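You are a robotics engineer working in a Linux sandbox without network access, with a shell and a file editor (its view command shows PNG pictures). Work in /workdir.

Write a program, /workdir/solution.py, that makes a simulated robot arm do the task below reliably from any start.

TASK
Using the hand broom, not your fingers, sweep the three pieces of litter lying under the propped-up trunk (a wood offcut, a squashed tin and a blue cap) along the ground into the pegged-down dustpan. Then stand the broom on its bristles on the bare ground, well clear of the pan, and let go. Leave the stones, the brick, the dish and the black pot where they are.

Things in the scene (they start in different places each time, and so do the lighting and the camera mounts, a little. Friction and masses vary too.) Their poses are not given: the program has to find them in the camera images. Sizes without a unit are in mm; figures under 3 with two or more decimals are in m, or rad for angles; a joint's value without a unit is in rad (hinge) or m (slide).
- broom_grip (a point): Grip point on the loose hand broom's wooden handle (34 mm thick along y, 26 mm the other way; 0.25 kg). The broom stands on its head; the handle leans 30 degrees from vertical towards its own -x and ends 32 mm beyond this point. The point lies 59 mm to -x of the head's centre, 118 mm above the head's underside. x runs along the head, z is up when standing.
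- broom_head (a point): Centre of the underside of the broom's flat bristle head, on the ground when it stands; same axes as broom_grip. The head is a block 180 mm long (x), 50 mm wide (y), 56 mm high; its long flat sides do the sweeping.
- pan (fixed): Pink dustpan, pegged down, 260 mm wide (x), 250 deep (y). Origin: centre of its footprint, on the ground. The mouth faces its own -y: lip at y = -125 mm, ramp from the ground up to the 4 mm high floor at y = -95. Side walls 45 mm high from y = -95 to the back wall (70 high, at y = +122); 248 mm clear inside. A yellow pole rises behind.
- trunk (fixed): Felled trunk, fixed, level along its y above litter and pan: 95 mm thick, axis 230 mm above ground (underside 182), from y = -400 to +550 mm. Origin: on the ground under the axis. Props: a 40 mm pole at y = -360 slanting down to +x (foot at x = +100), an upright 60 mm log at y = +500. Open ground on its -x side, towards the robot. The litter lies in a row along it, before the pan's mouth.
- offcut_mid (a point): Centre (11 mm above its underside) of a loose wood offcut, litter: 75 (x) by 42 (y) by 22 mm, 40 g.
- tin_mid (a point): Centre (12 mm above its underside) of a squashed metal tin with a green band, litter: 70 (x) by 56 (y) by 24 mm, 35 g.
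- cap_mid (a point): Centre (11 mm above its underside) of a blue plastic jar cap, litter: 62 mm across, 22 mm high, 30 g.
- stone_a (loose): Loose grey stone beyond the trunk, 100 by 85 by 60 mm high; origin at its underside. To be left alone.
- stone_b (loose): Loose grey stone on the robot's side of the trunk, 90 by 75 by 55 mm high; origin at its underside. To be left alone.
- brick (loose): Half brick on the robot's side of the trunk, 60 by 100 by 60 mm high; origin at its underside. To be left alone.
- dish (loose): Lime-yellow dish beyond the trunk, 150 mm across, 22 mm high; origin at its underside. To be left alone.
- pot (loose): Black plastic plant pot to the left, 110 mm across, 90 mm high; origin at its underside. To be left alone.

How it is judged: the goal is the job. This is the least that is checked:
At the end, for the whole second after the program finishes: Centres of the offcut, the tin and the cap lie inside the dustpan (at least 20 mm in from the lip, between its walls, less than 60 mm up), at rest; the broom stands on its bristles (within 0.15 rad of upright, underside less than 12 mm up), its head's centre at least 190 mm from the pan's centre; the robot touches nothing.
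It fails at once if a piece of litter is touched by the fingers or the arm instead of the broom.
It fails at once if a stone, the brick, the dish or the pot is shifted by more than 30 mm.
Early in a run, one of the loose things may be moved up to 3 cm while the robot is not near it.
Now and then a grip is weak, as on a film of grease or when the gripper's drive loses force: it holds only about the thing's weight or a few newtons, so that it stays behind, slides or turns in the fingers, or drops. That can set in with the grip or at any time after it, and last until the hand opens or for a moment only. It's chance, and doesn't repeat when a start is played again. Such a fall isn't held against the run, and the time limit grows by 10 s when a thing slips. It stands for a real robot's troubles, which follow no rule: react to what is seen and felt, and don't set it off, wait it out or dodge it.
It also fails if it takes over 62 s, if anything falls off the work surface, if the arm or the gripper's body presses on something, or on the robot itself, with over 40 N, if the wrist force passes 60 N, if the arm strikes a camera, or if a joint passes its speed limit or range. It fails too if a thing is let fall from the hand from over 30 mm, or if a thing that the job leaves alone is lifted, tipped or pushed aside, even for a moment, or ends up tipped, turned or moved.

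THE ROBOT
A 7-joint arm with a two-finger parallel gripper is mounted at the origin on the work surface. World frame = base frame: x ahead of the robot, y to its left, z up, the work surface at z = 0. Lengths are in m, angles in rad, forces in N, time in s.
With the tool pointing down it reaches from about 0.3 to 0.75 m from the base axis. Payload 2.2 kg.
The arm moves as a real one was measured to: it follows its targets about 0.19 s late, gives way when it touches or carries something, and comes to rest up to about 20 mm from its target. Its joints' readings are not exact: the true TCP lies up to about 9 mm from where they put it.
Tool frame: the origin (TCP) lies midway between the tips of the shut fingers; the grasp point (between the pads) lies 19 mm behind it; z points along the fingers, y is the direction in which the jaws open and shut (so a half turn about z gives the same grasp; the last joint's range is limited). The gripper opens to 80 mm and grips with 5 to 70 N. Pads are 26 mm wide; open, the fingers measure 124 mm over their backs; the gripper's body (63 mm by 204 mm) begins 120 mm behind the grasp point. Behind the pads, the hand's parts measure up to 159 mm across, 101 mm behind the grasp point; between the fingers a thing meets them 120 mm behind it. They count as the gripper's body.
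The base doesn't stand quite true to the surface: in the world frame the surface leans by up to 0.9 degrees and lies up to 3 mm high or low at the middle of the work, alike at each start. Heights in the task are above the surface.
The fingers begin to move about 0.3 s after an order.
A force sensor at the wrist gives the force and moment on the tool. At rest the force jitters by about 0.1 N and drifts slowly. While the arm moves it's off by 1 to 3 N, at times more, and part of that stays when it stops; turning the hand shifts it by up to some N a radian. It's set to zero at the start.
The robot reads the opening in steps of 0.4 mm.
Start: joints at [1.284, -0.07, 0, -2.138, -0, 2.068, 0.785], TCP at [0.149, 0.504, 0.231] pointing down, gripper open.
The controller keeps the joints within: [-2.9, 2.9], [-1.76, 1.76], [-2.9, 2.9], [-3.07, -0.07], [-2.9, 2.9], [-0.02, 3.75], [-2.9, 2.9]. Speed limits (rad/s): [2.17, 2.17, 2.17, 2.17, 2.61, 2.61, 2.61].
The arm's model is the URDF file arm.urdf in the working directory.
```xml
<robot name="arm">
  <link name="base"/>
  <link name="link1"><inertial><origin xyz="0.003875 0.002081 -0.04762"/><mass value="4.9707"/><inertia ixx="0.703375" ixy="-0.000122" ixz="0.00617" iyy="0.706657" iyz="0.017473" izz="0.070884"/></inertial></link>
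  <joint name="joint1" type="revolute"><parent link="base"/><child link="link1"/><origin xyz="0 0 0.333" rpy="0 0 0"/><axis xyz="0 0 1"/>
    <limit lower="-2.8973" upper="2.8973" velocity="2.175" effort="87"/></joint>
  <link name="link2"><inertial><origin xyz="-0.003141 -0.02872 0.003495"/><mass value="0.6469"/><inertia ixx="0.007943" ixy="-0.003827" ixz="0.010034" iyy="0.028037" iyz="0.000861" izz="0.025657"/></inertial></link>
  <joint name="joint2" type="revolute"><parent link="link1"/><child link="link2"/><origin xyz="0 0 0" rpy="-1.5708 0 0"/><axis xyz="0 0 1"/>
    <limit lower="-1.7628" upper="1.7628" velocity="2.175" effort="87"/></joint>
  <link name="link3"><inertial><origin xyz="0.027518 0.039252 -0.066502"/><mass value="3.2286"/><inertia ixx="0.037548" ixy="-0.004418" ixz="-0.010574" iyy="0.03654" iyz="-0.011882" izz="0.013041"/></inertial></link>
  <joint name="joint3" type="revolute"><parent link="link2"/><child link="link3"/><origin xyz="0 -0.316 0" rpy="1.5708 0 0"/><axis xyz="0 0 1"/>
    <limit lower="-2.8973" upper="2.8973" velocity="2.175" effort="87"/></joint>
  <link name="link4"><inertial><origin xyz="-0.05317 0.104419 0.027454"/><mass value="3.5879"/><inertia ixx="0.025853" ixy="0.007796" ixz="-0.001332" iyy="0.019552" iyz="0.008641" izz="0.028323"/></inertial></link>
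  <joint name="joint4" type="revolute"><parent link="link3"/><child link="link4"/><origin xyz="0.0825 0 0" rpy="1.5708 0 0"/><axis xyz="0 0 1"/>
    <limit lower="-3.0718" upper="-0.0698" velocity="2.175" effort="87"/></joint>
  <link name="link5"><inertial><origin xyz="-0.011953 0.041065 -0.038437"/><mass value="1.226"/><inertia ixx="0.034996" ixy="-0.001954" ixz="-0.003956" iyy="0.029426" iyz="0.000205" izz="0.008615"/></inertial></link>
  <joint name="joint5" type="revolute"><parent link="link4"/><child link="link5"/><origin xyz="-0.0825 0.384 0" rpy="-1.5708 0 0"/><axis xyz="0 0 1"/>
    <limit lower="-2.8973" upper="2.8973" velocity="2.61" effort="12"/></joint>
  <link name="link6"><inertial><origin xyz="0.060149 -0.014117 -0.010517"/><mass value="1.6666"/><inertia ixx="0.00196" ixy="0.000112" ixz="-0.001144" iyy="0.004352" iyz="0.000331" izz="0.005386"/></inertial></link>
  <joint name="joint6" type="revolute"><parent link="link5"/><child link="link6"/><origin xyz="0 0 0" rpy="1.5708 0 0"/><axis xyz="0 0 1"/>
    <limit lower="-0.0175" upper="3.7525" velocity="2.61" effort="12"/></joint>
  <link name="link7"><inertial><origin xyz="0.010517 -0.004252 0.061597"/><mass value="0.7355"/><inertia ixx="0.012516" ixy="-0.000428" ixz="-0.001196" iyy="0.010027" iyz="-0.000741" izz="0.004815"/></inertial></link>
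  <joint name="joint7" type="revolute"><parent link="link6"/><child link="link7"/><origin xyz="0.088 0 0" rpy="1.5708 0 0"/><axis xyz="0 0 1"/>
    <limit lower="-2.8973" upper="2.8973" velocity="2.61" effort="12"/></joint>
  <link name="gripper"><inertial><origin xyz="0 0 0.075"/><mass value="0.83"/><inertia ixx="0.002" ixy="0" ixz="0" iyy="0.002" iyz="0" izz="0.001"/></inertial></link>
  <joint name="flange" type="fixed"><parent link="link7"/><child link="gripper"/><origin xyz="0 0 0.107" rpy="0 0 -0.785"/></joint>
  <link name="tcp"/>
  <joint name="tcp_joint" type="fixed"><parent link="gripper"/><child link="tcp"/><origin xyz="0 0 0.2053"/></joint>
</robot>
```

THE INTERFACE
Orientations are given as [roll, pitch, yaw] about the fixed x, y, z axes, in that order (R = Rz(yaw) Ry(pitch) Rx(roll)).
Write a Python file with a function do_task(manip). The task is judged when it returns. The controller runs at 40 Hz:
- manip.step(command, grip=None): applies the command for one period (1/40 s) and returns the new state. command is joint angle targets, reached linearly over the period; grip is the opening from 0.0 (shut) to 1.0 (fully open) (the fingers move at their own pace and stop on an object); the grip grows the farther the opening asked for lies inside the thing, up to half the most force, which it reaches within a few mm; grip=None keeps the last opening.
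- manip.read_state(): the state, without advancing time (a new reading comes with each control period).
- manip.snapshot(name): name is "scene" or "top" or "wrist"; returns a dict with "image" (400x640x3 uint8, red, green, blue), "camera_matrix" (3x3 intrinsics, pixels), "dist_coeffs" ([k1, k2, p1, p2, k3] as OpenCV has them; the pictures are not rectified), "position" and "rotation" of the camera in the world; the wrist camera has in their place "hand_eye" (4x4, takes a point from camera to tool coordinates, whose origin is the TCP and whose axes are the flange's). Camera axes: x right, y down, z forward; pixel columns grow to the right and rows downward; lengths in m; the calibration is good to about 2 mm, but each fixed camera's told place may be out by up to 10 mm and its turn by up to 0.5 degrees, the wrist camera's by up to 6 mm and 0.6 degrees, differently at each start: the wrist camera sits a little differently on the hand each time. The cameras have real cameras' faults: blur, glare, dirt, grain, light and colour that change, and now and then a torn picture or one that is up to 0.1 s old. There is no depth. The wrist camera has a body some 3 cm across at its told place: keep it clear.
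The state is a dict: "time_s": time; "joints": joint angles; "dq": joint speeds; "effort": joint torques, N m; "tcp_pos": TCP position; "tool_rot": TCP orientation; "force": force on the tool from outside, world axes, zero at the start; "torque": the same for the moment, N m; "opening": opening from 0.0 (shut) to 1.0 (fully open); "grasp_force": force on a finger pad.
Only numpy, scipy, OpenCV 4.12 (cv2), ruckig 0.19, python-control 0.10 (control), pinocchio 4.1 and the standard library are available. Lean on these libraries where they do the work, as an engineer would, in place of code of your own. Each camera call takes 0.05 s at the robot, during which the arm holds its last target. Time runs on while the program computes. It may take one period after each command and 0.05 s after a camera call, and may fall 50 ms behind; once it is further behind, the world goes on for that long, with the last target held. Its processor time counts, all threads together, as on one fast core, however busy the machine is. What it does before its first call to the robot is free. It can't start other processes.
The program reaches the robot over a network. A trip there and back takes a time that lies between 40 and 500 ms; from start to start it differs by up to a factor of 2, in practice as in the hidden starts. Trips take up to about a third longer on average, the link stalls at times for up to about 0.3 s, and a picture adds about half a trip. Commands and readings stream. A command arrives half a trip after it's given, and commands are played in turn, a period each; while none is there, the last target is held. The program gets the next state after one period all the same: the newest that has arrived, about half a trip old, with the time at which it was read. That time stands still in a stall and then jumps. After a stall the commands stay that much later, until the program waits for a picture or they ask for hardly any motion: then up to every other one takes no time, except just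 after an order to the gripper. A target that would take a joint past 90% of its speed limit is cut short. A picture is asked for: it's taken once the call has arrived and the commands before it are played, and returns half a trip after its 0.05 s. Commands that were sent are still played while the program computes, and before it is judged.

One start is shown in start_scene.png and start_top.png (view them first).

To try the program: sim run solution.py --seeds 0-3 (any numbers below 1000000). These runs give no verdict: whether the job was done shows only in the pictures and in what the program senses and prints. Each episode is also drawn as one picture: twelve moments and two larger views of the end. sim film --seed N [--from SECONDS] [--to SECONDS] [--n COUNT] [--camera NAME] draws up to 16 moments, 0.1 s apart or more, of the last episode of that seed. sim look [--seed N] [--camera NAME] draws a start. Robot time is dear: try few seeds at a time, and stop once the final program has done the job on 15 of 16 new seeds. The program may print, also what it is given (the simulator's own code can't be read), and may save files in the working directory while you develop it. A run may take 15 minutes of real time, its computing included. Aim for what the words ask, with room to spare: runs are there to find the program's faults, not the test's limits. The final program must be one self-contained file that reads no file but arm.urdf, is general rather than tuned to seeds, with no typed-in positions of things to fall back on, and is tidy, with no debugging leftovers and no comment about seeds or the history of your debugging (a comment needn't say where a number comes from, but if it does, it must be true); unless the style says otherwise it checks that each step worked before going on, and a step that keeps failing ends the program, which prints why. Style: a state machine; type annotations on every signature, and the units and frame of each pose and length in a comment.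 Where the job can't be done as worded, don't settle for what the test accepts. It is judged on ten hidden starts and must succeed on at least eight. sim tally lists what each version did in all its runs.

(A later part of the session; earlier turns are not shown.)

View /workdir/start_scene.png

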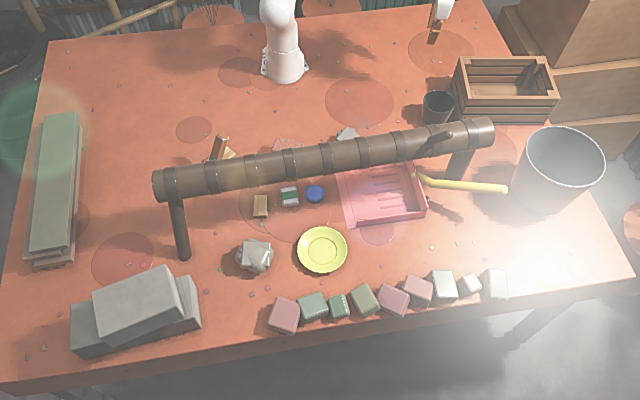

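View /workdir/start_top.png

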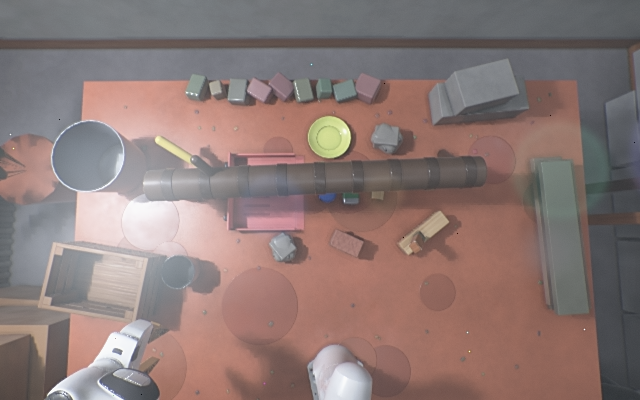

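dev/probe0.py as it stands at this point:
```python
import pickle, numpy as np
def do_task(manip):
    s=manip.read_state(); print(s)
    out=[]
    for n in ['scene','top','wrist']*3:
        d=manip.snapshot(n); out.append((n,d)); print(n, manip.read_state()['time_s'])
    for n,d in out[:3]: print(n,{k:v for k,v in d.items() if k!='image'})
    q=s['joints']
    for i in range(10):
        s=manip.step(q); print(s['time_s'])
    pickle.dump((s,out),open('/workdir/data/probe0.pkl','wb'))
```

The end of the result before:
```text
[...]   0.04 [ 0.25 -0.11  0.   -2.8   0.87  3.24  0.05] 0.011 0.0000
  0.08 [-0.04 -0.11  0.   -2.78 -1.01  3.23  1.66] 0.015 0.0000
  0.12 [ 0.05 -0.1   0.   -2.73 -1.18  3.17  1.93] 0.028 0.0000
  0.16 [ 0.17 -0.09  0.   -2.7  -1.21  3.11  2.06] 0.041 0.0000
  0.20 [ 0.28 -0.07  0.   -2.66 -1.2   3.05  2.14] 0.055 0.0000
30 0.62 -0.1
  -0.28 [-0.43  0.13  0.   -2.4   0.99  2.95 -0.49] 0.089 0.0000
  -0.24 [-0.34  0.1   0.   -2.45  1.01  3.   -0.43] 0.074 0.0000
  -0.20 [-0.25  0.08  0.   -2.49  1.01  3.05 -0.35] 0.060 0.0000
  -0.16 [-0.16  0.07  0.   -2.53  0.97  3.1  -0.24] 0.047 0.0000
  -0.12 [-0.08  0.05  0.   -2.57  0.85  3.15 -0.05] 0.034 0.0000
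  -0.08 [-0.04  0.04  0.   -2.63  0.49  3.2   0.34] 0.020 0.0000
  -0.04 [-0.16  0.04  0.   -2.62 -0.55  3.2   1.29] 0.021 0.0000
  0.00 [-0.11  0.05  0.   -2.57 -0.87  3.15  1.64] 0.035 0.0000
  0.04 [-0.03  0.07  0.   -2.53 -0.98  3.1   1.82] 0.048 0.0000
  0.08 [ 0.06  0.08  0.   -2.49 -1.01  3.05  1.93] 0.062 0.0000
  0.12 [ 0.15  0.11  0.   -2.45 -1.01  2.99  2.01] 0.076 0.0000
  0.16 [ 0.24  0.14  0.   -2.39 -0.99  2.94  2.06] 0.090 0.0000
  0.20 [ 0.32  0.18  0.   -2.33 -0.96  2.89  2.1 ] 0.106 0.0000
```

```bash
cd /workdir; python3 -c "
import cv2,numpy as np
a=[cv2.resize(cv2.imread(f'looks/top_{i}.png')[190:290,380:480],None,fx=4,fy=4,interpolation=cv2.INTER_CUBIC) for i in (1,3,12,18)]
b=[cv2.resize(cv2.imread(f'looks/scene_{i}.png')[140:250,330:490],None,fx=5,fy=5,interpolation=cv2.INTER_CUBIC) for i in (1,10)]
c=[cv2.resize(cv2.imread(f'looks/top_{i}.png')[135:245,190:350],None,fx=5,fy=5,interpolation=cv2.INTER_CUBIC) for i in (1,10)]
cv2.imwrite('m.png',np.vstack([np.hstack(a),np.hstack(b),np.hstack(c)]))"
```

View /workdir/m.png

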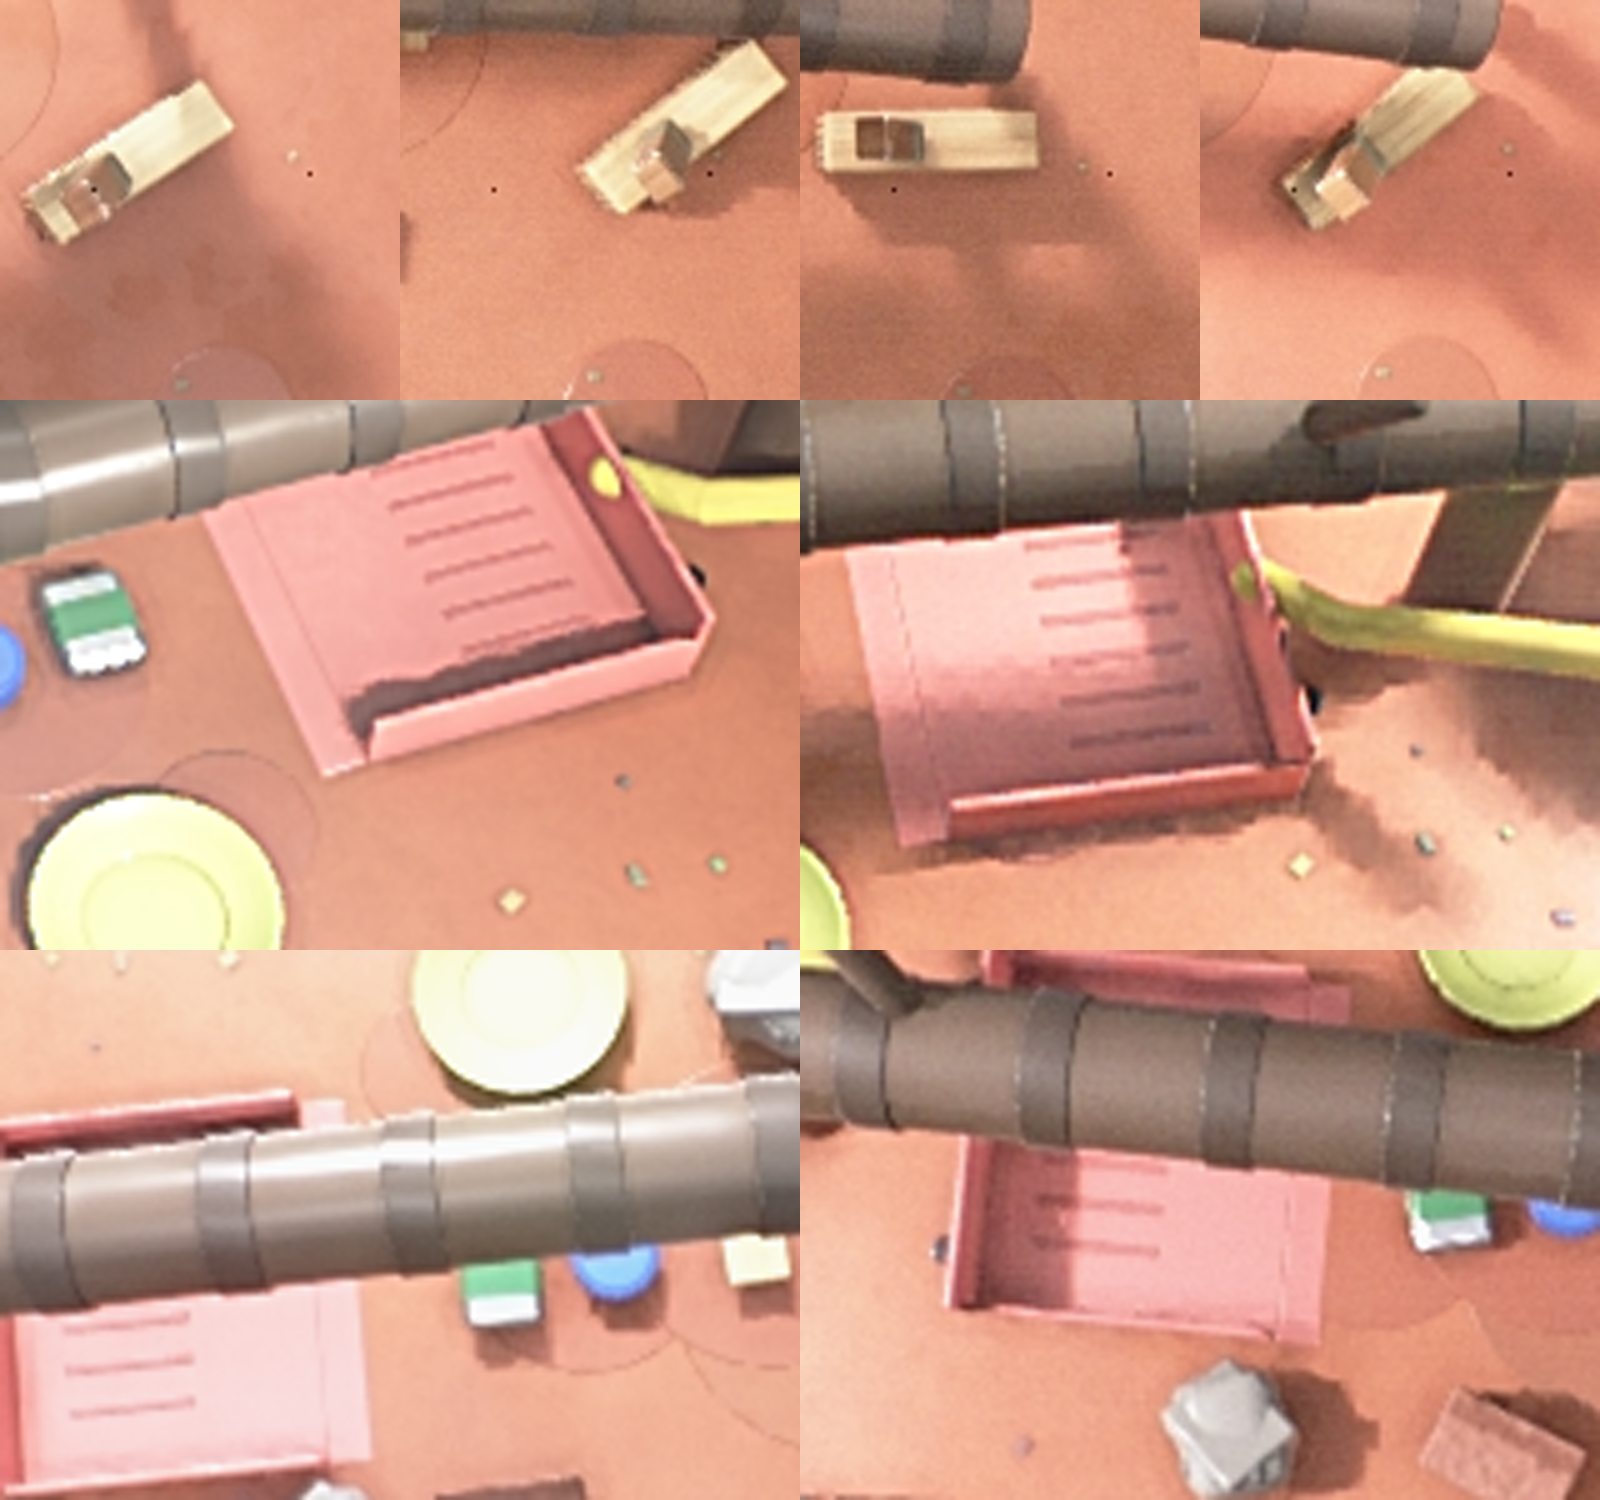

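```bash
cd /workdir; cat > dev/p1_head.py <<'E'
"""Sweep three pieces of litter from under a trunk into a dustpan with a hand broom.

Units: lengths in m, angles in rad, forces in N, times in s, picture coordinates in pixels.
Frames: "world" is the robot's base frame; "tool" has its origin at the TCP; "trunk", "pan" and
"broom" (origin: centre of the head's underside) are as in the task's description.
A flat pose is an array [x, y, yaw] on the ground; a transform is a 4x4 matrix.
"""
from __future__ import annotations

import itertools
from collections import deque
from dataclasses import dataclass
from enum import Enum, auto
from pathlib import Path
from typing import Any, Callable, Sequence

import cv2
import numpy as np
import pinocchio as pin
from scipy.spatial.transform import Rotation

Array = np.ndarray

# Sizes of the things, m, each in its own frame.
HEAD_HALF = np.array([0.090, 0.025])        # half length and half width of the broom's head
HEAD_HEIGHT = 0.056
GRIP_POINT = np.array([-0.059, 0.0, 0.118])
HANDLE_LEAN = np.radians(30.0)              # rad from vertical, towards the broom's -x
HANDLE_AXIS = np.array([-np.sin(HANDLE_LEAN), 0.0, np.cos(HANDLE_LEAN)])
HANDLE_HALF = np.array([0.013, 0.017])      # half thickness across, and along y
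HANDLE_END = 0.032                          # beyond the grip point
TRUNK_RADIUS = 0.0475
TRUNK_HEIGHT = 0.230                        # of its axis
TRUNK_ENDS = (-0.400, 0.550)                # y
PROP_Y = -0.360                             # the slanting pole
PAN_LIP_Y = -0.125
PAN_FLOOR_Y = -0.095                        # where the ramp ends and the side walls begin
PAN_BACK_Y = 0.122
PAN_HALF_INSIDE = 0.124
PAN_HALF_OUTSIDE = 0.130
LITTER_HEIGHT = 0.022


class StepFailed(Exception):
    """A step of the job did not work."""


# ---------------------------------------------------------------- geometry

def transform(pose: Sequence[float], z: float = 0.0) -> Array:
    """Transform of an upright thing at a flat pose, with its origin at height z (m)."""
    c, s = np.cos(pose[2]), np.sin(pose[2])
    return np.array([[c, -s, 0, pose[0]], [s, c, 0, pose[1]], [0, 0, 1, z], [0, 0, 0, 1.0]])


def flat(frame: Array) -> Array:
    """Flat pose of a transform."""
    return np.array([frame[0, 3], frame[1, 3], np.arctan2(frame[1, 0], frame[0, 0])])


def compose(frame: Sequence[float], local: Sequence[float]) -> Array:
    """A flat pose given in `frame`, expressed in that frame's parent."""
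    return flat(transform(frame) @ transform(local))


def relative(frame: Sequence[float], pose: Sequence[float]) -> Array:
    """A flat pose given in the parent of `frame`, expressed in `frame`."""
    return flat(np.linalg.inv(transform(frame)) @ transform(pose))


def apply(frame: Array, points: Array) -> Array:
    """Points (..., 3), m, moved by a transform."""
    return points @ frame[:3, :3].T + frame[:3, 3]


def grid(*axes: Sequence[float]) -> Array:
    """All combinations of the axes' values, one to a row."""
    return np.stack(np.meshgrid(*axes, indexing="ij"), axis=-1).reshape(-1, len(axes))

E
cat > dev/p2_vision.py <<'E'

# ---------------------------------------------------------------- pictures

class View:
    """An undistorted picture, with the camera's transform (camera to world)."""

    def __init__(self, shots: Sequence[dict[str, Any]], tool: Array | None = None) -> None:
        """Merge the shots of one camera; `tool` (tool to world) is needed for the wrist camera."""
        shot = shots[0]
        images = [s["image"] for s in shots]
        image = images[0] if len(images) < 3 else np.maximum(
            np.minimum(images[0], images[1]), np.minimum(np.maximum(images[0], images[1]), images[2]))
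        self.matrix = np.asarray(shot["camera_matrix"], float)
        self.image = cv2.undistort(image, self.matrix, np.asarray(shot["dist_coeffs"], float)).astype(np.float32)
        if tool is None:
            self.camera = np.eye(4)
            self.camera[:3, :3] = Rotation.from_euler("xyz", shot["rotation"]).as_matrix()
            self.camera[:3, 3] = shot["position"]
        else:
            self.camera = tool @ shot["hand_eye"]
        self._edges: dict[float, Array] = {}

    @property
    def eye(self) -> Array:
        """The camera's place, m, world."""
        return self.camera[:3, 3]

    @property
    def projection(self) -> Array:
        """3x4 matrix from world points (m) to pixels."""
        return self.matrix @ np.linalg.inv(self.camera)[:3]

    def edges(self, blur: float) -> Array:
        """The picture's edge field, blurred by `blur` pixels."""
        if blur not in self._edges:
            self._edges[blur] = cv2.GaussianBlur(self.edges(0.0), (0, 0), blur) if blur else edge_field(self.image)
        return self._edges[blur]

    def plan(self, frame: Array, low: Sequence[float], high: Sequence[float], cell: float) -> Array:
        """The plane z = 0 of `frame` (to world) from `low` to `high` (x, y in m), `cell` m a pixel.

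        Columns run along the frame's x and rows along its y."""
        size = np.round((np.asarray(high) - low) / cell).astype(int) + 1
        to_plane = np.array([[cell, 0, low[0]], [0, cell, low[1]], [0, 0, 0], [0, 0, 1]])
        return cv2.warpPerspective(self.image, self.projection @ frame @ to_plane, tuple(size),
                                   flags=cv2.INTER_LINEAR | cv2.WARP_INVERSE_MAP, borderMode=cv2.BORDER_REPLICATE)


def edge_field(image: Array) -> Array:
    """Edge strength times (cos, sin) of twice the edge normal's angle, for each pixel.

    Brightness and two colour differences each count against their own noise, and the sum against
    the contrast nearby, so that the field changes little with light, glare and grain."""
    opponent = np.array([[1, 1, 1], [1, -1, 0], [1, 1, -2]], np.float32) / 3
    smooth = cv2.GaussianBlur(cv2.transform(image, opponent), (0, 0), 1.0)
    gx, gy = cv2.Sobel(smooth, -1, 1, 0), cv2.Sobel(smooth, -1, 0, 1)
    noise = np.median(np.abs(gx[::4, ::4]) + np.abs(gy[::4, ::4]), axis=(0, 1)) + [3.0, 1.0, 1.5]
    weights = (1 / noise ** 2).astype(np.float32)[None]
    xx, yy, xy = (cv2.transform(a * b, weights) for a, b in ((gx, gx), (gy, gy), (gx, gy)))
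    contrast = 2 * cv2.GaussianBlur(xx + yy, (0, 0), 2.5) + 6.0
    return cv2.merge([(xx - yy) / contrast, 2 * xy / contrast])


def tint(image: Array) -> Array:
    """How far each pixel leans to yellow-green (+) or pink-blue (-) from the picture's main colour.

    Shade and white glare on the ground both give zero."""
    red, green, blue = np.median(image[::3, ::3], axis=(0, 1))
    share = np.clip((green - blue) / max(red - blue, 1.0), 0.0, 0.6)
    return (image @ np.array([-share, 1, share - 1], np.float32)) / (image.mean(axis=2) + 40)


def redness(image: Array) -> Array:
    """Red over green of each pixel, as a share of its brightness."""
    return (image[..., 0] - image[..., 1]) / (image.mean(axis=2) + 40)


# ---------------------------------------------------------------- fitting outlines

def outline(*lines: Sequence[Sequence[float]], spacing: float = 0.008) -> Array:
    """Short strokes (n, 2, 3) along polylines, about `spacing` m apart."""
    strokes = []
    for line in lines:
        for a, b in itertools.pairwise(np.asarray(line, float)):
            length = np.linalg.norm(b - a)
            count = max(1, round(length / spacing))
            starts = a + (np.arange(count)[:, None] + 0.5) / count * (b - a)
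            strokes.append(np.stack([starts, starts + 0.001 * (b - a) / length], axis=1))
    return np.concatenate(strokes)


def rectangle(half: Sequence[float], z: float) -> Array:
    """Closed polyline of a level rectangle with these half sizes at height z, m."""
    return np.array([(sx * half[0], sy * half[1], z) for sx, sy in ((1, 1), (-1, 1), (-1, -1), (1, -1), (1, 1))])


def edge_scores(view: View, strokes: Array, frames: Array, blur: float) -> Array:
    """Agreement (about -1 to 1) of each stroke with the picture's edges, for each of the
    transforms `frames` (n, 4, 4; the strokes' frame to world)."""
    points = np.c_[strokes.reshape(-1, 3), np.ones(2 * len(strokes))].astype(np.float32)
    pixels = (view.projection @ frames).astype(np.float32) @ points.T
    u, v = pixels[:, 0] / pixels[:, 2], pixels[:, 1] / pixels[:, 2]
    du, dv = u[:, 1::2] - u[:, ::2], v[:, 1::2] - v[:, ::2]
    field = cv2.remap(view.edges(blur), u[:, ::2].copy(), v[:, ::2].copy(), cv2.INTER_LINEAR)
    return (field[..., 0] * (dv * dv - du * du) - field[..., 1] * 2 * du * dv) / (du * du + dv * dv + 1e-9)


def upright(poses: Array, z: float = 0.0) -> Array:
    """Transforms (n, 4, 4) of flat poses (n, 3) at height z, m."""
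    frames = np.tile(transform((0, 0, 0), z), (len(poses), 1, 1))
    frames[:, 0, 0] = frames[:, 1, 1] = np.cos(poses[:, 2])
    frames[:, 1, 0] = np.sin(poses[:, 2])
    frames[:, 0, 1] = -frames[:, 1, 0]
    frames[:, :2, 3] = poses[:, :2]
    return frames


def best_fit(view: View, strokes: Array, frames: Array, blur: float) -> tuple[Array, float]:
    """The one of `frames` (to world) at which the strokes agree best with the picture, and its score."""
    scores = edge_scores(view, strokes, frames, blur).mean(axis=1)
    return frames[scores.argmax()], float(scores.max())


def refine(view: View, strokes: Array, frame: Array, reach: Sequence[float], blur: float) -> tuple[Array, float]:
    """Search around `frame` (to world) by up to `reach` (x, y in m, yaw in rad; its own axes), coarse to fine."""
    offsets = grid(*(np.linspace(-r, r, 9 if r else 1) for r in reach))
    score = 0.0
    for scale in (1.0, 0.35, 0.12):
        frame, score = best_fit(view, strokes, frame @ upright(offsets * scale), blur if scale == 1.0 else 0.0)
    return frame, score


def clear_of_trunk(view: View, strokes: Array, frame: Array, trunk: Array) -> Array:
    """The strokes (in `frame`, to world) that the trunk (flat pose, world) does not hide."""
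    to_trunk = np.linalg.inv(transform(trunk, TRUNK_HEIGHT))
    eye = apply(to_trunk, view.eye)
    rays = apply(to_trunk @ frame, strokes[:, 0]) - eye
    nearest = eye - rays * ((rays[:, ::2] @ eye[::2]) / (rays[:, ::2] ** 2).sum(axis=1))[:, None]
    hidden = ((np.hypot(nearest[:, 0], nearest[:, 2]) < TRUNK_RADIUS + 0.010)
              & (nearest[:, 1] > TRUNK_ENDS[0] - 0.02))
    return strokes[~hidden]


# ---------------------------------------------------------------- finding the things

def trunk_outline(eye: Array) -> tuple[Array, Array]:
    """Strokes of the trunk's two sides and of its ends, seen from `eye` (m, trunk frame)."""
    towards = np.arctan2(eye[2] - TRUNK_HEIGHT, eye[0])
    half = np.arccos(TRUNK_RADIUS / np.hypot(eye[0], eye[2] - TRUNK_HEIGHT))
    arc = [(TRUNK_RADIUS * np.cos(a), TRUNK_HEIGHT + TRUNK_RADIUS * np.sin(a))
           for a in np.linspace(towards - half, towards + half, 15)]
    sides = outline(*([(x, y, z) for y in TRUNK_ENDS] for x, z in (arc[0], arc[-1])), spacing=0.02)
    return sides, outline(*([(x, y, z) for x, z in arc[1:-1]] for y in TRUNK_ENDS))


def find_trunk(view: View) -> tuple[Array, float]:
    """The trunk's flat pose (world, as this fixed camera has it) and the fit's score."""
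    poses = grid(np.arange(0.40, 0.85, 0.006), [0.0], np.arange(-0.40, 0.40, 0.012))
    sides, _ = trunk_outline(view.eye - [poses[:, 0].mean(), 0, 0])
    frame, _ = best_fit(view, sides[::2], upright(poses), 1.5)
    sides, ends = trunk_outline(apply(np.linalg.inv(frame), view.eye))
    frame, _ = refine(view, sides, frame, (0.008, 0.0, 0.02), 1.0)
    frame, _ = best_fit(view, ends, frame @ upright(grid([0.0], np.arange(-0.2, 0.2, 0.002), [0.0])), 1.0)
    frame, score = refine(view, np.concatenate([sides, ends]), frame, (0.003, 0.004, 0.006), 0.0)
    return flat(frame), score


def pan_outline(eye: Array) -> Array:
    """Strokes of the pan's lip and walls, seen from `eye` (m, pan frame)."""
    wide, inner, back = PAN_HALF_OUTSIDE, PAN_HALF_INSIDE, PAN_BACK_Y + 0.003
    lines = [[(-wide, PAN_FLOOR_Y, 0), (-wide, PAN_LIP_Y, 0), (wide, PAN_LIP_Y, 0), (wide, PAN_FLOOR_Y, 0)],
             [(-wide, back, 0.070), (wide, back, 0.070)],
             [(-inner, back - 0.006, 0.004), (inner, back - 0.006, 0.004)]]
    for side in (-1, 1):
        foot = (side * wide, 0.0) if side * eye[0] > wide else (side * inner, 0.004)
        lines += [[(x, PAN_FLOOR_Y, z), (x, back, z)] for x, z in (foot, (side * (wide + inner) / 2, 0.045))]
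    return outline(*lines)


def find_pan(view: View, trunk: Array) -> tuple[Array, float]:
    """The pan's flat pose in the trunk's frame, and the fit's score; `trunk` is this view's, world."""
    under = transform(trunk)
    middle = under @ transform((0, TRUNK_ENDS[1] / 2, 0))
    strokes = clear_of_trunk(view, pan_outline(apply(np.linalg.inv(middle), view.eye)), middle, trunk)
    poses = grid(np.arange(-0.04, 0.041, 0.004), np.arange(0.1, 0.45, 0.004), [0.0])
    frame, _ = best_fit(view, strokes, under @ upright(poses), 1.0)
    frame, score = refine(view, strokes, frame, (0.006, 0.006, 0.06), 1.0)
    return relative(trunk, flat(frame)), score


def handle_point(along: float, across: float, y: float) -> Array:
    """A point of the handle (m, broom frame), `along` its axis from the grip point."""
    normal = np.array([HANDLE_AXIS[2], 0.0, -HANDLE_AXIS[0]])
    return GRIP_POINT + along * HANDLE_AXIS + across * normal + [0.0, y, 0.0]


def broom_outline() -> Array:
    """Strokes of the top of the broom's head and of its handle, broom frame."""
    end = [handle_point(HANDLE_END, x, y) for x, y, _ in rectangle(HANDLE_HALF, 0.0)]
    sides = [[handle_point(along, HANDLE_HALF[0], y) for along in (-0.05, HANDLE_END)]
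             for y in (-HANDLE_HALF[1], HANDLE_HALF[1])]
    return np.concatenate([outline(rectangle(HEAD_HALF, HEAD_HEIGHT), *sides, spacing=0.006),
                           outline(end, spacing=0.004)])


def box_kernel(half: Sequence[float], yaw: float, cell: float, size: int) -> Array:
    """Averaging kernel, `size` pixels a side, over a turned rectangle (m); one half size gives a disc."""
    x, y = (np.mgrid[:size, :size][::-1] - size // 2) * cell
    along, across = x * np.cos(yaw) + y * np.sin(yaw), y * np.cos(yaw) - x * np.sin(yaw)
    outside = np.hypot(x, y) - half[0] if len(half) == 1 else np.maximum(abs(along) - half[0], abs(across) - half[1])
    kernel = np.clip(0.5 - outside / cell, 0, 1).astype(np.float32)
    return kernel / kernel.sum()


def patch_scores(feature: Array, half: Sequence[float], yaw: float, cell: float) -> Array:
    """For each pixel, how much a patch of this size (m) centred there exceeds its surround."""
    wider = np.asarray(half) + 0.014
    size = 2 * int(np.linalg.norm(wider) / cell) + 3
    inner, outer = box_kernel(half, yaw, cell, size), box_kernel(wider, yaw, cell, size)
    ring = np.maximum(outer / outer.max() - inner / inner.max(), 0)
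    return cv2.filter2D(feature, -1, inner - ring / ring.sum(), borderType=cv2.BORDER_REPLICATE)


def patches(feature: Array, half: Sequence[float], low: Sequence[float], cell: float,
            count: int = 1) -> list[tuple[Array, float]]:
    """The `count` best patches of a plan's feature: flat pose in the plan's frame, and contrast."""
    yaws = np.arange(0, np.pi, np.pi / 16) if len(half) == 2 else [0.0]
    scores = np.array([patch_scores(feature, half, yaw, cell) for yaw in yaws])
    best, found = scores.max(axis=0), []
    for _ in range(count):
        row, col = np.unravel_index(best.argmax(), best.shape)
        pose = np.array([low[0] + col * cell, low[1] + row * cell, yaws[scores[:, row, col].argmax()]])
        found.append((pose, float(best[row, col])))
        cv2.circle(best, (int(col), int(row)), int(1.5 * max(half) / cell), -np.inf, -1)
    return found


def find_broom(view: View, trunk: Array) -> tuple[Array, float]:
    """The standing broom's flat pose (world, as this fixed camera has it) and the fit's score."""
    low, high, cell = (-0.42, -0.62), (0.02, 0.2), 0.004
    plan = view.plan(transform(trunk, HEAD_HEIGHT), low, high, cell)
    fits = []
    for pose, _ in patches(np.clip(tint(plan), -0.05, 0.15), HEAD_HALF, low, cell, 3):
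        for turn in (0.0, np.pi):
            frame = transform(compose(trunk, pose + [0, 0, turn]))
            strokes = clear_of_trunk(view, broom_outline(), frame, trunk)
            if len(strokes) > 40:
                fits.append(refine(view, strokes, frame, (0.02, 0.008, 0.14), 1.0))
    if not fits:
        raise StepFailed("the broom is not in sight")
    frame, score = max(fits, key=lambda fit: fit[1])
    return flat(frame), score

E
cat > dev/t_fixed.py <<'E'
import sys,time,pickle,numpy as np,cv2
exec(open('/workdir/dev/p1_head.py').read()+open('/workdir/dev/p2_vision.py').read())
np.set_printoptions(precision=3,suppress=True,linewidth=200)
s,o=pickle.load(open('/workdir/data/probe0.pkl','rb')); cal={n:d for n,d in o}
def look(n,i): return View([dict(cal[n],image=cv2.imread(f'/workdir/looks/{n}_{i}.png')[...,::-1].copy())])
def draw(im,v,strokes,frame,c=(0,255,0),k=2):
    P=apply(frame,strokes[:,0] if strokes.ndim==3 else strokes); h=np.c_[P,np.ones(len(P))]@v.projection.T
    for u in h[:,:2]/h[:,2:]: cv2.circle(im,tuple(np.round((u+.5)*k-.5).astype(int)),1,c,-1)
def big(v,k=2): return cv2.resize(v.image.astype(np.uint8)[...,::-1],None,fx=k,fy=k,interpolation=cv2.INTER_CUBIC)
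if __name__=='__main__':
  ims=[]
  for i in range(40):
    t0=time.process_time()
    T,S=look('top',i),look('scene',i)
    tt,a=find_trunk(T); ts,b=find_trunk(S); t1=time.process_time()
    pt,c=find_pan(T,tt); ps,d=find_pan(S,ts); t2=time.process_time()
    br,e=find_broom(T,tt); t3=time.process_time()
    print(i,tt,f'{a:.2f}',ts-tt,f'{b:.2f}','pan',pt,f'{c:.2f}',ps,f'{d:.2f}','broom',relative(tt,br),f'{e:.2f}',f'{t1-t0:.2f} {t2-t1:.2f} {t3-t2:.2f}')
    A,B=big(T),big(S)
    for im,v,t,p in((A,T,tt,pt),(B,S,ts,ps)):
        draw(im,v,np.concatenate(trunk_outline(apply(np.linalg.inv(transform(t)),v.eye))),transform(t))
        f=transform(compose(t,p)); draw(im,v,clear_of_trunk(v,pan_outline(apply(np.linalg.inv(f),v.eye)),f,t),f,(255,0,0))
    draw(A,T,broom_outline(),transform(br),(255,0,0))
    ims.append(np.hstack([A[220:580,220:1060],B[180:540,280:1100]]))
  cv2.imwrite('/workdir/m.png',np.vstack([ims[i] for i in (9,11,12,18,27)]))
E
python3 dev/t_fixed.py
```

View /workdir/m.png

```text
0 [ 0.617  0.005 -0.121] 0.72 [-0.026  0.003  0.003] 0.67 pan [-0.003  0.29   0.005] 0.49 [0.019 0.298 0.025] 0.40 broom [-0.126 -0.34  -0.998] 0.57 0.12 0.03 0.05
1 [0.61  0.09  0.102] 0.59 [-0.018 -0.013  0.016] 0.72 pan [-0.009  0.274 -0.012] 0.66 [-0.002  0.301 -0.003] 0.77 broom [-0.173 -0.344 -1.116] 0.57 0.11 0.03 0.05
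2 [ 0.599  0.02  -0.127] 0.45 [-0.034  0.007  0.042] 0.74 pan [ 0.     0.267 -0.043] 0.42 [ 0.005  0.293 -0.034] 0.60 broom [-0.096 -0.305 -1.24 ] 0.59 0.10 0.04 0.05
3 [ 0.602 -0.022 -0.017] 0.51 [-0.044  0.035  0.035] 0.75 pan [ 0.002  0.25  -0.034] 0.48 [-0.002  0.274 -0.034] 0.70 broom [-0.097 -0.38  -0.916] 0.58 0.11 0.04 0.05
4 [ 0.624  0.035 -0.128] 0.45 [-0.005 -0.003  0.039] 0.68 pan [-0.008  0.24  -0.034] 0.45 [ 0.004  0.266 -0.016] 0.55 broom [-0.105 -0.467 -1.116] 0.71 0.11 0.04 0.06
5 [ 0.632  0.091 -0.064] 0.54 [-0.039  0.004 -0.005] 0.62 pan [-0.018  0.255 -0.033] 0.52 [-0.004  0.271 -0.024] 0.42 broom [-0.041 -0.066 -1.609] 0.53 0.10 0.03 0.06
6 [ 0.598  0.022 -0.055] 0.47 [-0.005 -0.013  0.038] 0.69 pan [ 0.007  0.268 -0.015] 0.52 [ 0.005  0.282 -0.011] 0.50 broom [-0.139 -0.421 -0.955] 0.45 0.09 0.03 0.05
7 [ 0.619  0.082 -0.104] 0.58 [-0.041  0.032  0.081] 0.83 pan [-0.01   0.28   0.018] 0.46 [0.    0.313 0.025] 0.54 broom [-0.134 -0.444 -1.501] 0.66 0.09 0.03 0.05
8 [0.606 0.123 0.014] 0.56 [-0.009  0.009  0.033] 0.71 pan [0.005 0.258 0.037] 0.50 [ 0.01   0.268 -0.012] 0.58 broom [-0.17  -0.47  -1.645] 0.64 0.08 0.03 0.05
9 [ 0.627 -0.011  0.064] 0.43 [-0.03   0.004 -0.01 ] 0.70 pan [-0.007  0.301  0.03 ] 0.36 [0.007 0.304 0.022] 0.59 broom [-0.157 -0.243  2.191] 0.52 0.09 0.04 0.07
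10 [ 0.643  0.007 -0.126] 0.50 [-0.06   0.003  0.052] 0.83 pan [0.003 0.234 0.024] 0.53 [-0.005  0.238  0.023] 0.58 broom [-0.101 -0.383 -1.092] 0.62 0.09 0.03 0.06
11 [ 0.474 -0.181 -0.113] 0.44 [ 0.108  0.22  -0.018] 0.82 pan [-0.032  0.304  0.032] 0.18 [-0.002  0.301 -0.02 ] 0.70 broom [-0.21  -0.634 -1.777] 0.21 0.10 0.04 0.05
12 [ 0.602  0.116 -0.101] 0.52 [-0.018  0.014 -0.021] 0.79 pan [-0.011  0.248 -0.02 ] 0.63 [-0.009  0.255 -0.026] 0.64 broom [-0.075 -0.393 -1.465] 0.66 0.10 0.04 0.06
13 [ 0.629  0.095 -0.066] 0.43 [-0.014  0.006  0.02 ] 0.66 pan [-0.013  0.275 -0.04 ] 0.47 [-0.003  0.296 -0.045] 0.74 broom [-0.113 -0.376 -0.947] 0.51 0.09 0.03 0.07
14 [0.638 0.021 0.036] 0.53 [-0.057 -0.004  0.028] 0.58 pan [-0.008  0.263  0.004] 0.43 [0.004 0.281 0.037] 0.40 broom [-0.153 -0.346 -1.135] 0.56 0.09 0.04 0.05
15 [ 0.632  0.076 -0.137] 0.50 [-0.041  0.022  0.035] 0.79 pan [-0.014  0.231 -0.032] 0.40 [0.005 0.245 0.008] 0.56 broom [-0.077 -0.458 -0.874] 0.51 0.10 0.04 0.06
16 [ 0.604  0.02  -0.037] 0.48 [-0.022  0.031  0.027] 0.70 pan [-0.006  0.227  0.035] 0.43 [-0.002  0.239  0.028] 0.49 broom [-0.137 -0.382 -1.444] 0.47 0.09 0.04 0.05
17 [ 0.625 -0.035 -0.07 ] 0.55 [-0.012  0.025  0.057] 0.67 pan [-0.005  0.257  0.017] 0.64 [-0.005  0.265  0.006] 0.60 broom [-0.131 -0.346 -0.92 ] 0.48 0.09 0.03 0.05
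18 [ 0.628  0.064 -0.138] 0.56 [-0.041  0.018  0.034] 0.78 pan [-0.006  0.25  -0.02 ] 0.43 [0.01  0.288 0.014] 0.51 broom [-0.085 -0.391  2.375] 0.48 0.09 0.03 0.06
19 [ 0.6    0.121 -0.125] 0.49 [-0.011 -0.008  0.012] 0.69 pan [-0.006  0.266  0.008] 0.51 [0.001 0.283 0.012] 0.69 broom [-0.106 -0.426  2.262] 0.55 0.09 0.03 0.05
20 [ 0.606  0.048 -0.021] 0.52 [-0.038 -0.018  0.068] 0.71 pan [-0.003  0.237  0.05 ] 0.56 [-0.001  0.251  0.036] 0.60 broom [-0.112 -0.369  2.108] 0.54 0.10 0.04 0.05
21 [ 0.611  0.068 -0.095] 0.63 [-0.022 -0.018  0.065] 0.79 pan [0.001 0.295 0.007] 0.49 [ 0.01   0.305 -0.024] 0.50 broom [-0.101 -0.42  -1.282] 0.55 0.10 0.03 0.05
22 [ 0.607 -0.03   0.026] 0.73 [-0.021  0.04  -0.014] 0.78 pan [-0.007  0.295  0.018] 0.49 [-0.004  0.297  0.037] 0.59 broom [-0.163 -0.412 -1.096] 0.54 0.09 0.03 0.05
23 [ 0.633  0.062 -0.126] 0.46 [-0.011  0.018 -0.022] 0.78 pan [0.011 0.277 0.019] 0.47 [-0.002  0.29   0.005] 0.63 broom [-0.098 -0.411  2.387] 0.48 0.09 0.04 0.05
24 [ 0.598  0.005 -0.044] 0.60 [-0.026  0.019  0.017] 0.85 pan [-0.003  0.263 -0.035] 0.48 [0.008 0.283 0.01 ] 0.52 broom [-0.13  -0.34  -1.548] 0.71 0.09 0.04 0.05
25 [ 0.617 -0.029 -0.025] 0.45 [-0.035  0.005 -0.068] 0.71 pan [-0.013  0.234  0.044] 0.54 [-0.011  0.255  0.032] 0.68 broom [-0.13  -0.292 -1.151] 0.51 0.10 0.03 0.07
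26 [ 0.61  -0.005  0.006] 0.48 [-0.017  0.022  0.052] 0.75 pan [-0.003  0.253 -0.019] 0.55 [ 0.007  0.283 -0.025] 0.62 broom [-0.123 -0.305 -0.886] 0.55 0.10 0.04 0.05
27 [ 0.636 -0.001 -0.083] 0.52 [-0.025  0.026 -0.005] 0.75 pan [-0.001  0.268 -0.024] 0.51 [ 0.002  0.285 -0.017] 0.52 broom [-0.103 -0.44   2.195] 0.51 0.10 0.03 0.05
28 [ 0.611  0.091 -0.133] 0.50 [0.011 0.022 0.032] 0.78 pan [-0.001  0.239  0.048] 0.47 [-0.004  0.248  0.054] 0.62 broom [-0.102 -0.513 -1.409] 0.57 0.10 0.04 0.05
29 [ 0.589  0.02  -0.047] 0.70 [-0.008  0.046 -0.034] 0.75 pan [-0.004  0.236 -0.01 ] 0.50 [ 0.006  0.243 -0.006] 0.54 broom [-0.105 -0.401 -0.943] 0.51 0.11 0.04 0.05
30 [0.591 0.027 0.028] 0.59 [ 0.006 -0.003 -0.014] 0.78 pan [-0.009  0.286 -0.006] 0.63 [ 0.007  0.297 -0.026] 0.55 broom [-0.13  -0.445 -1.26 ] 0.58 0.09 0.04 0.05
31 [ 0.615 -0.036 -0.048] 0.40 [0.002 0.014 0.071] 0.76 pan [-0.006  0.254 -0.033] 0.49 [ 0.006  0.254 -0.035] 0.59 broom [-0.146 -0.278  2.356] 0.51 0.11 0.04 0.06
32 [ 0.611  0.052 -0.032] 0.61 [-0.059 -0.244  0.025] 0.52 pan [ 0.004  0.289 -0.016] 0.44 [-0.001  0.313 -0.005] 0.25 broom [-0.079 -0.485 -0.908] 0.50 0.11 0.04 0.05
33 [ 0.623  0.031 -0.094] 0.69 [-0.039  0.029  0.042] 0.76 pan [0.007 0.262 0.028] 0.53 [-0.004  0.268  0.013] 0.63 broom [-0.136 -0.335 -0.798] 0.55 0.10 0.04 0.05
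34 [ 0.586  0.1   -0.005] 0.47 [-0.036  0.01   0.054] 0.77 pan [-0.004  0.268  0.012] 0.53 [-0.002  0.276  0.008] 0.44 broom [-0.132 -0.415 -1.393] 0.63 0.10 0.04 0.06
35 [0.6   0.02  0.095] 0.73 [-0.018  0.004  0.011] 0.70 pan [-0.016  0.239  0.02 ] 0.53 [-0.001  0.249  0.033] 0.62 broom [ 0.012  0.031 -0.144] 0.55 0.10 0.03 0.05
36 [ 0.598  0.035 -0.059] 0.53 [ 0.004 -0.018  0.032] 0.75 pan [-0.003  0.264  0.042] 0.69 [0.005 0.275 0.035] 0.73 broom [-0.099 -0.442  2.013] 0.57 0.09 0.03 0.07
37 [0.612 0.044 0.041] 0.51 [ 0.003  0.018 -0.011] 0.71 pan [-0.007  0.259 -0.051] 0.50 [-0.005  0.267 -0.039] 0.61 broom [-0.158 -0.427 -1.017] 0.56 0.10 0.04 0.06
38 [ 0.628 -0.018 -0.009] 0.55 [-0.031  0.053  0.049] 0.79 pan [-0.001  0.233  0.007] 0.57 [ 0.005  0.239 -0.   ] 0.43 broom [-0.137 -0.396 -1.135] 0.59 0.10 0.04 0.06
39 [ 0.607  0.06  -0.05 ] 0.47 [-0.    -0.017  0.038] 0.73 pan [ 0.004  0.257 -0.018] 0.51 [ 0.006  0.288 -0.018] 0.55 broom [-0.124 -0.413  2.222] 0.49 0.10 0.04 0.05
```

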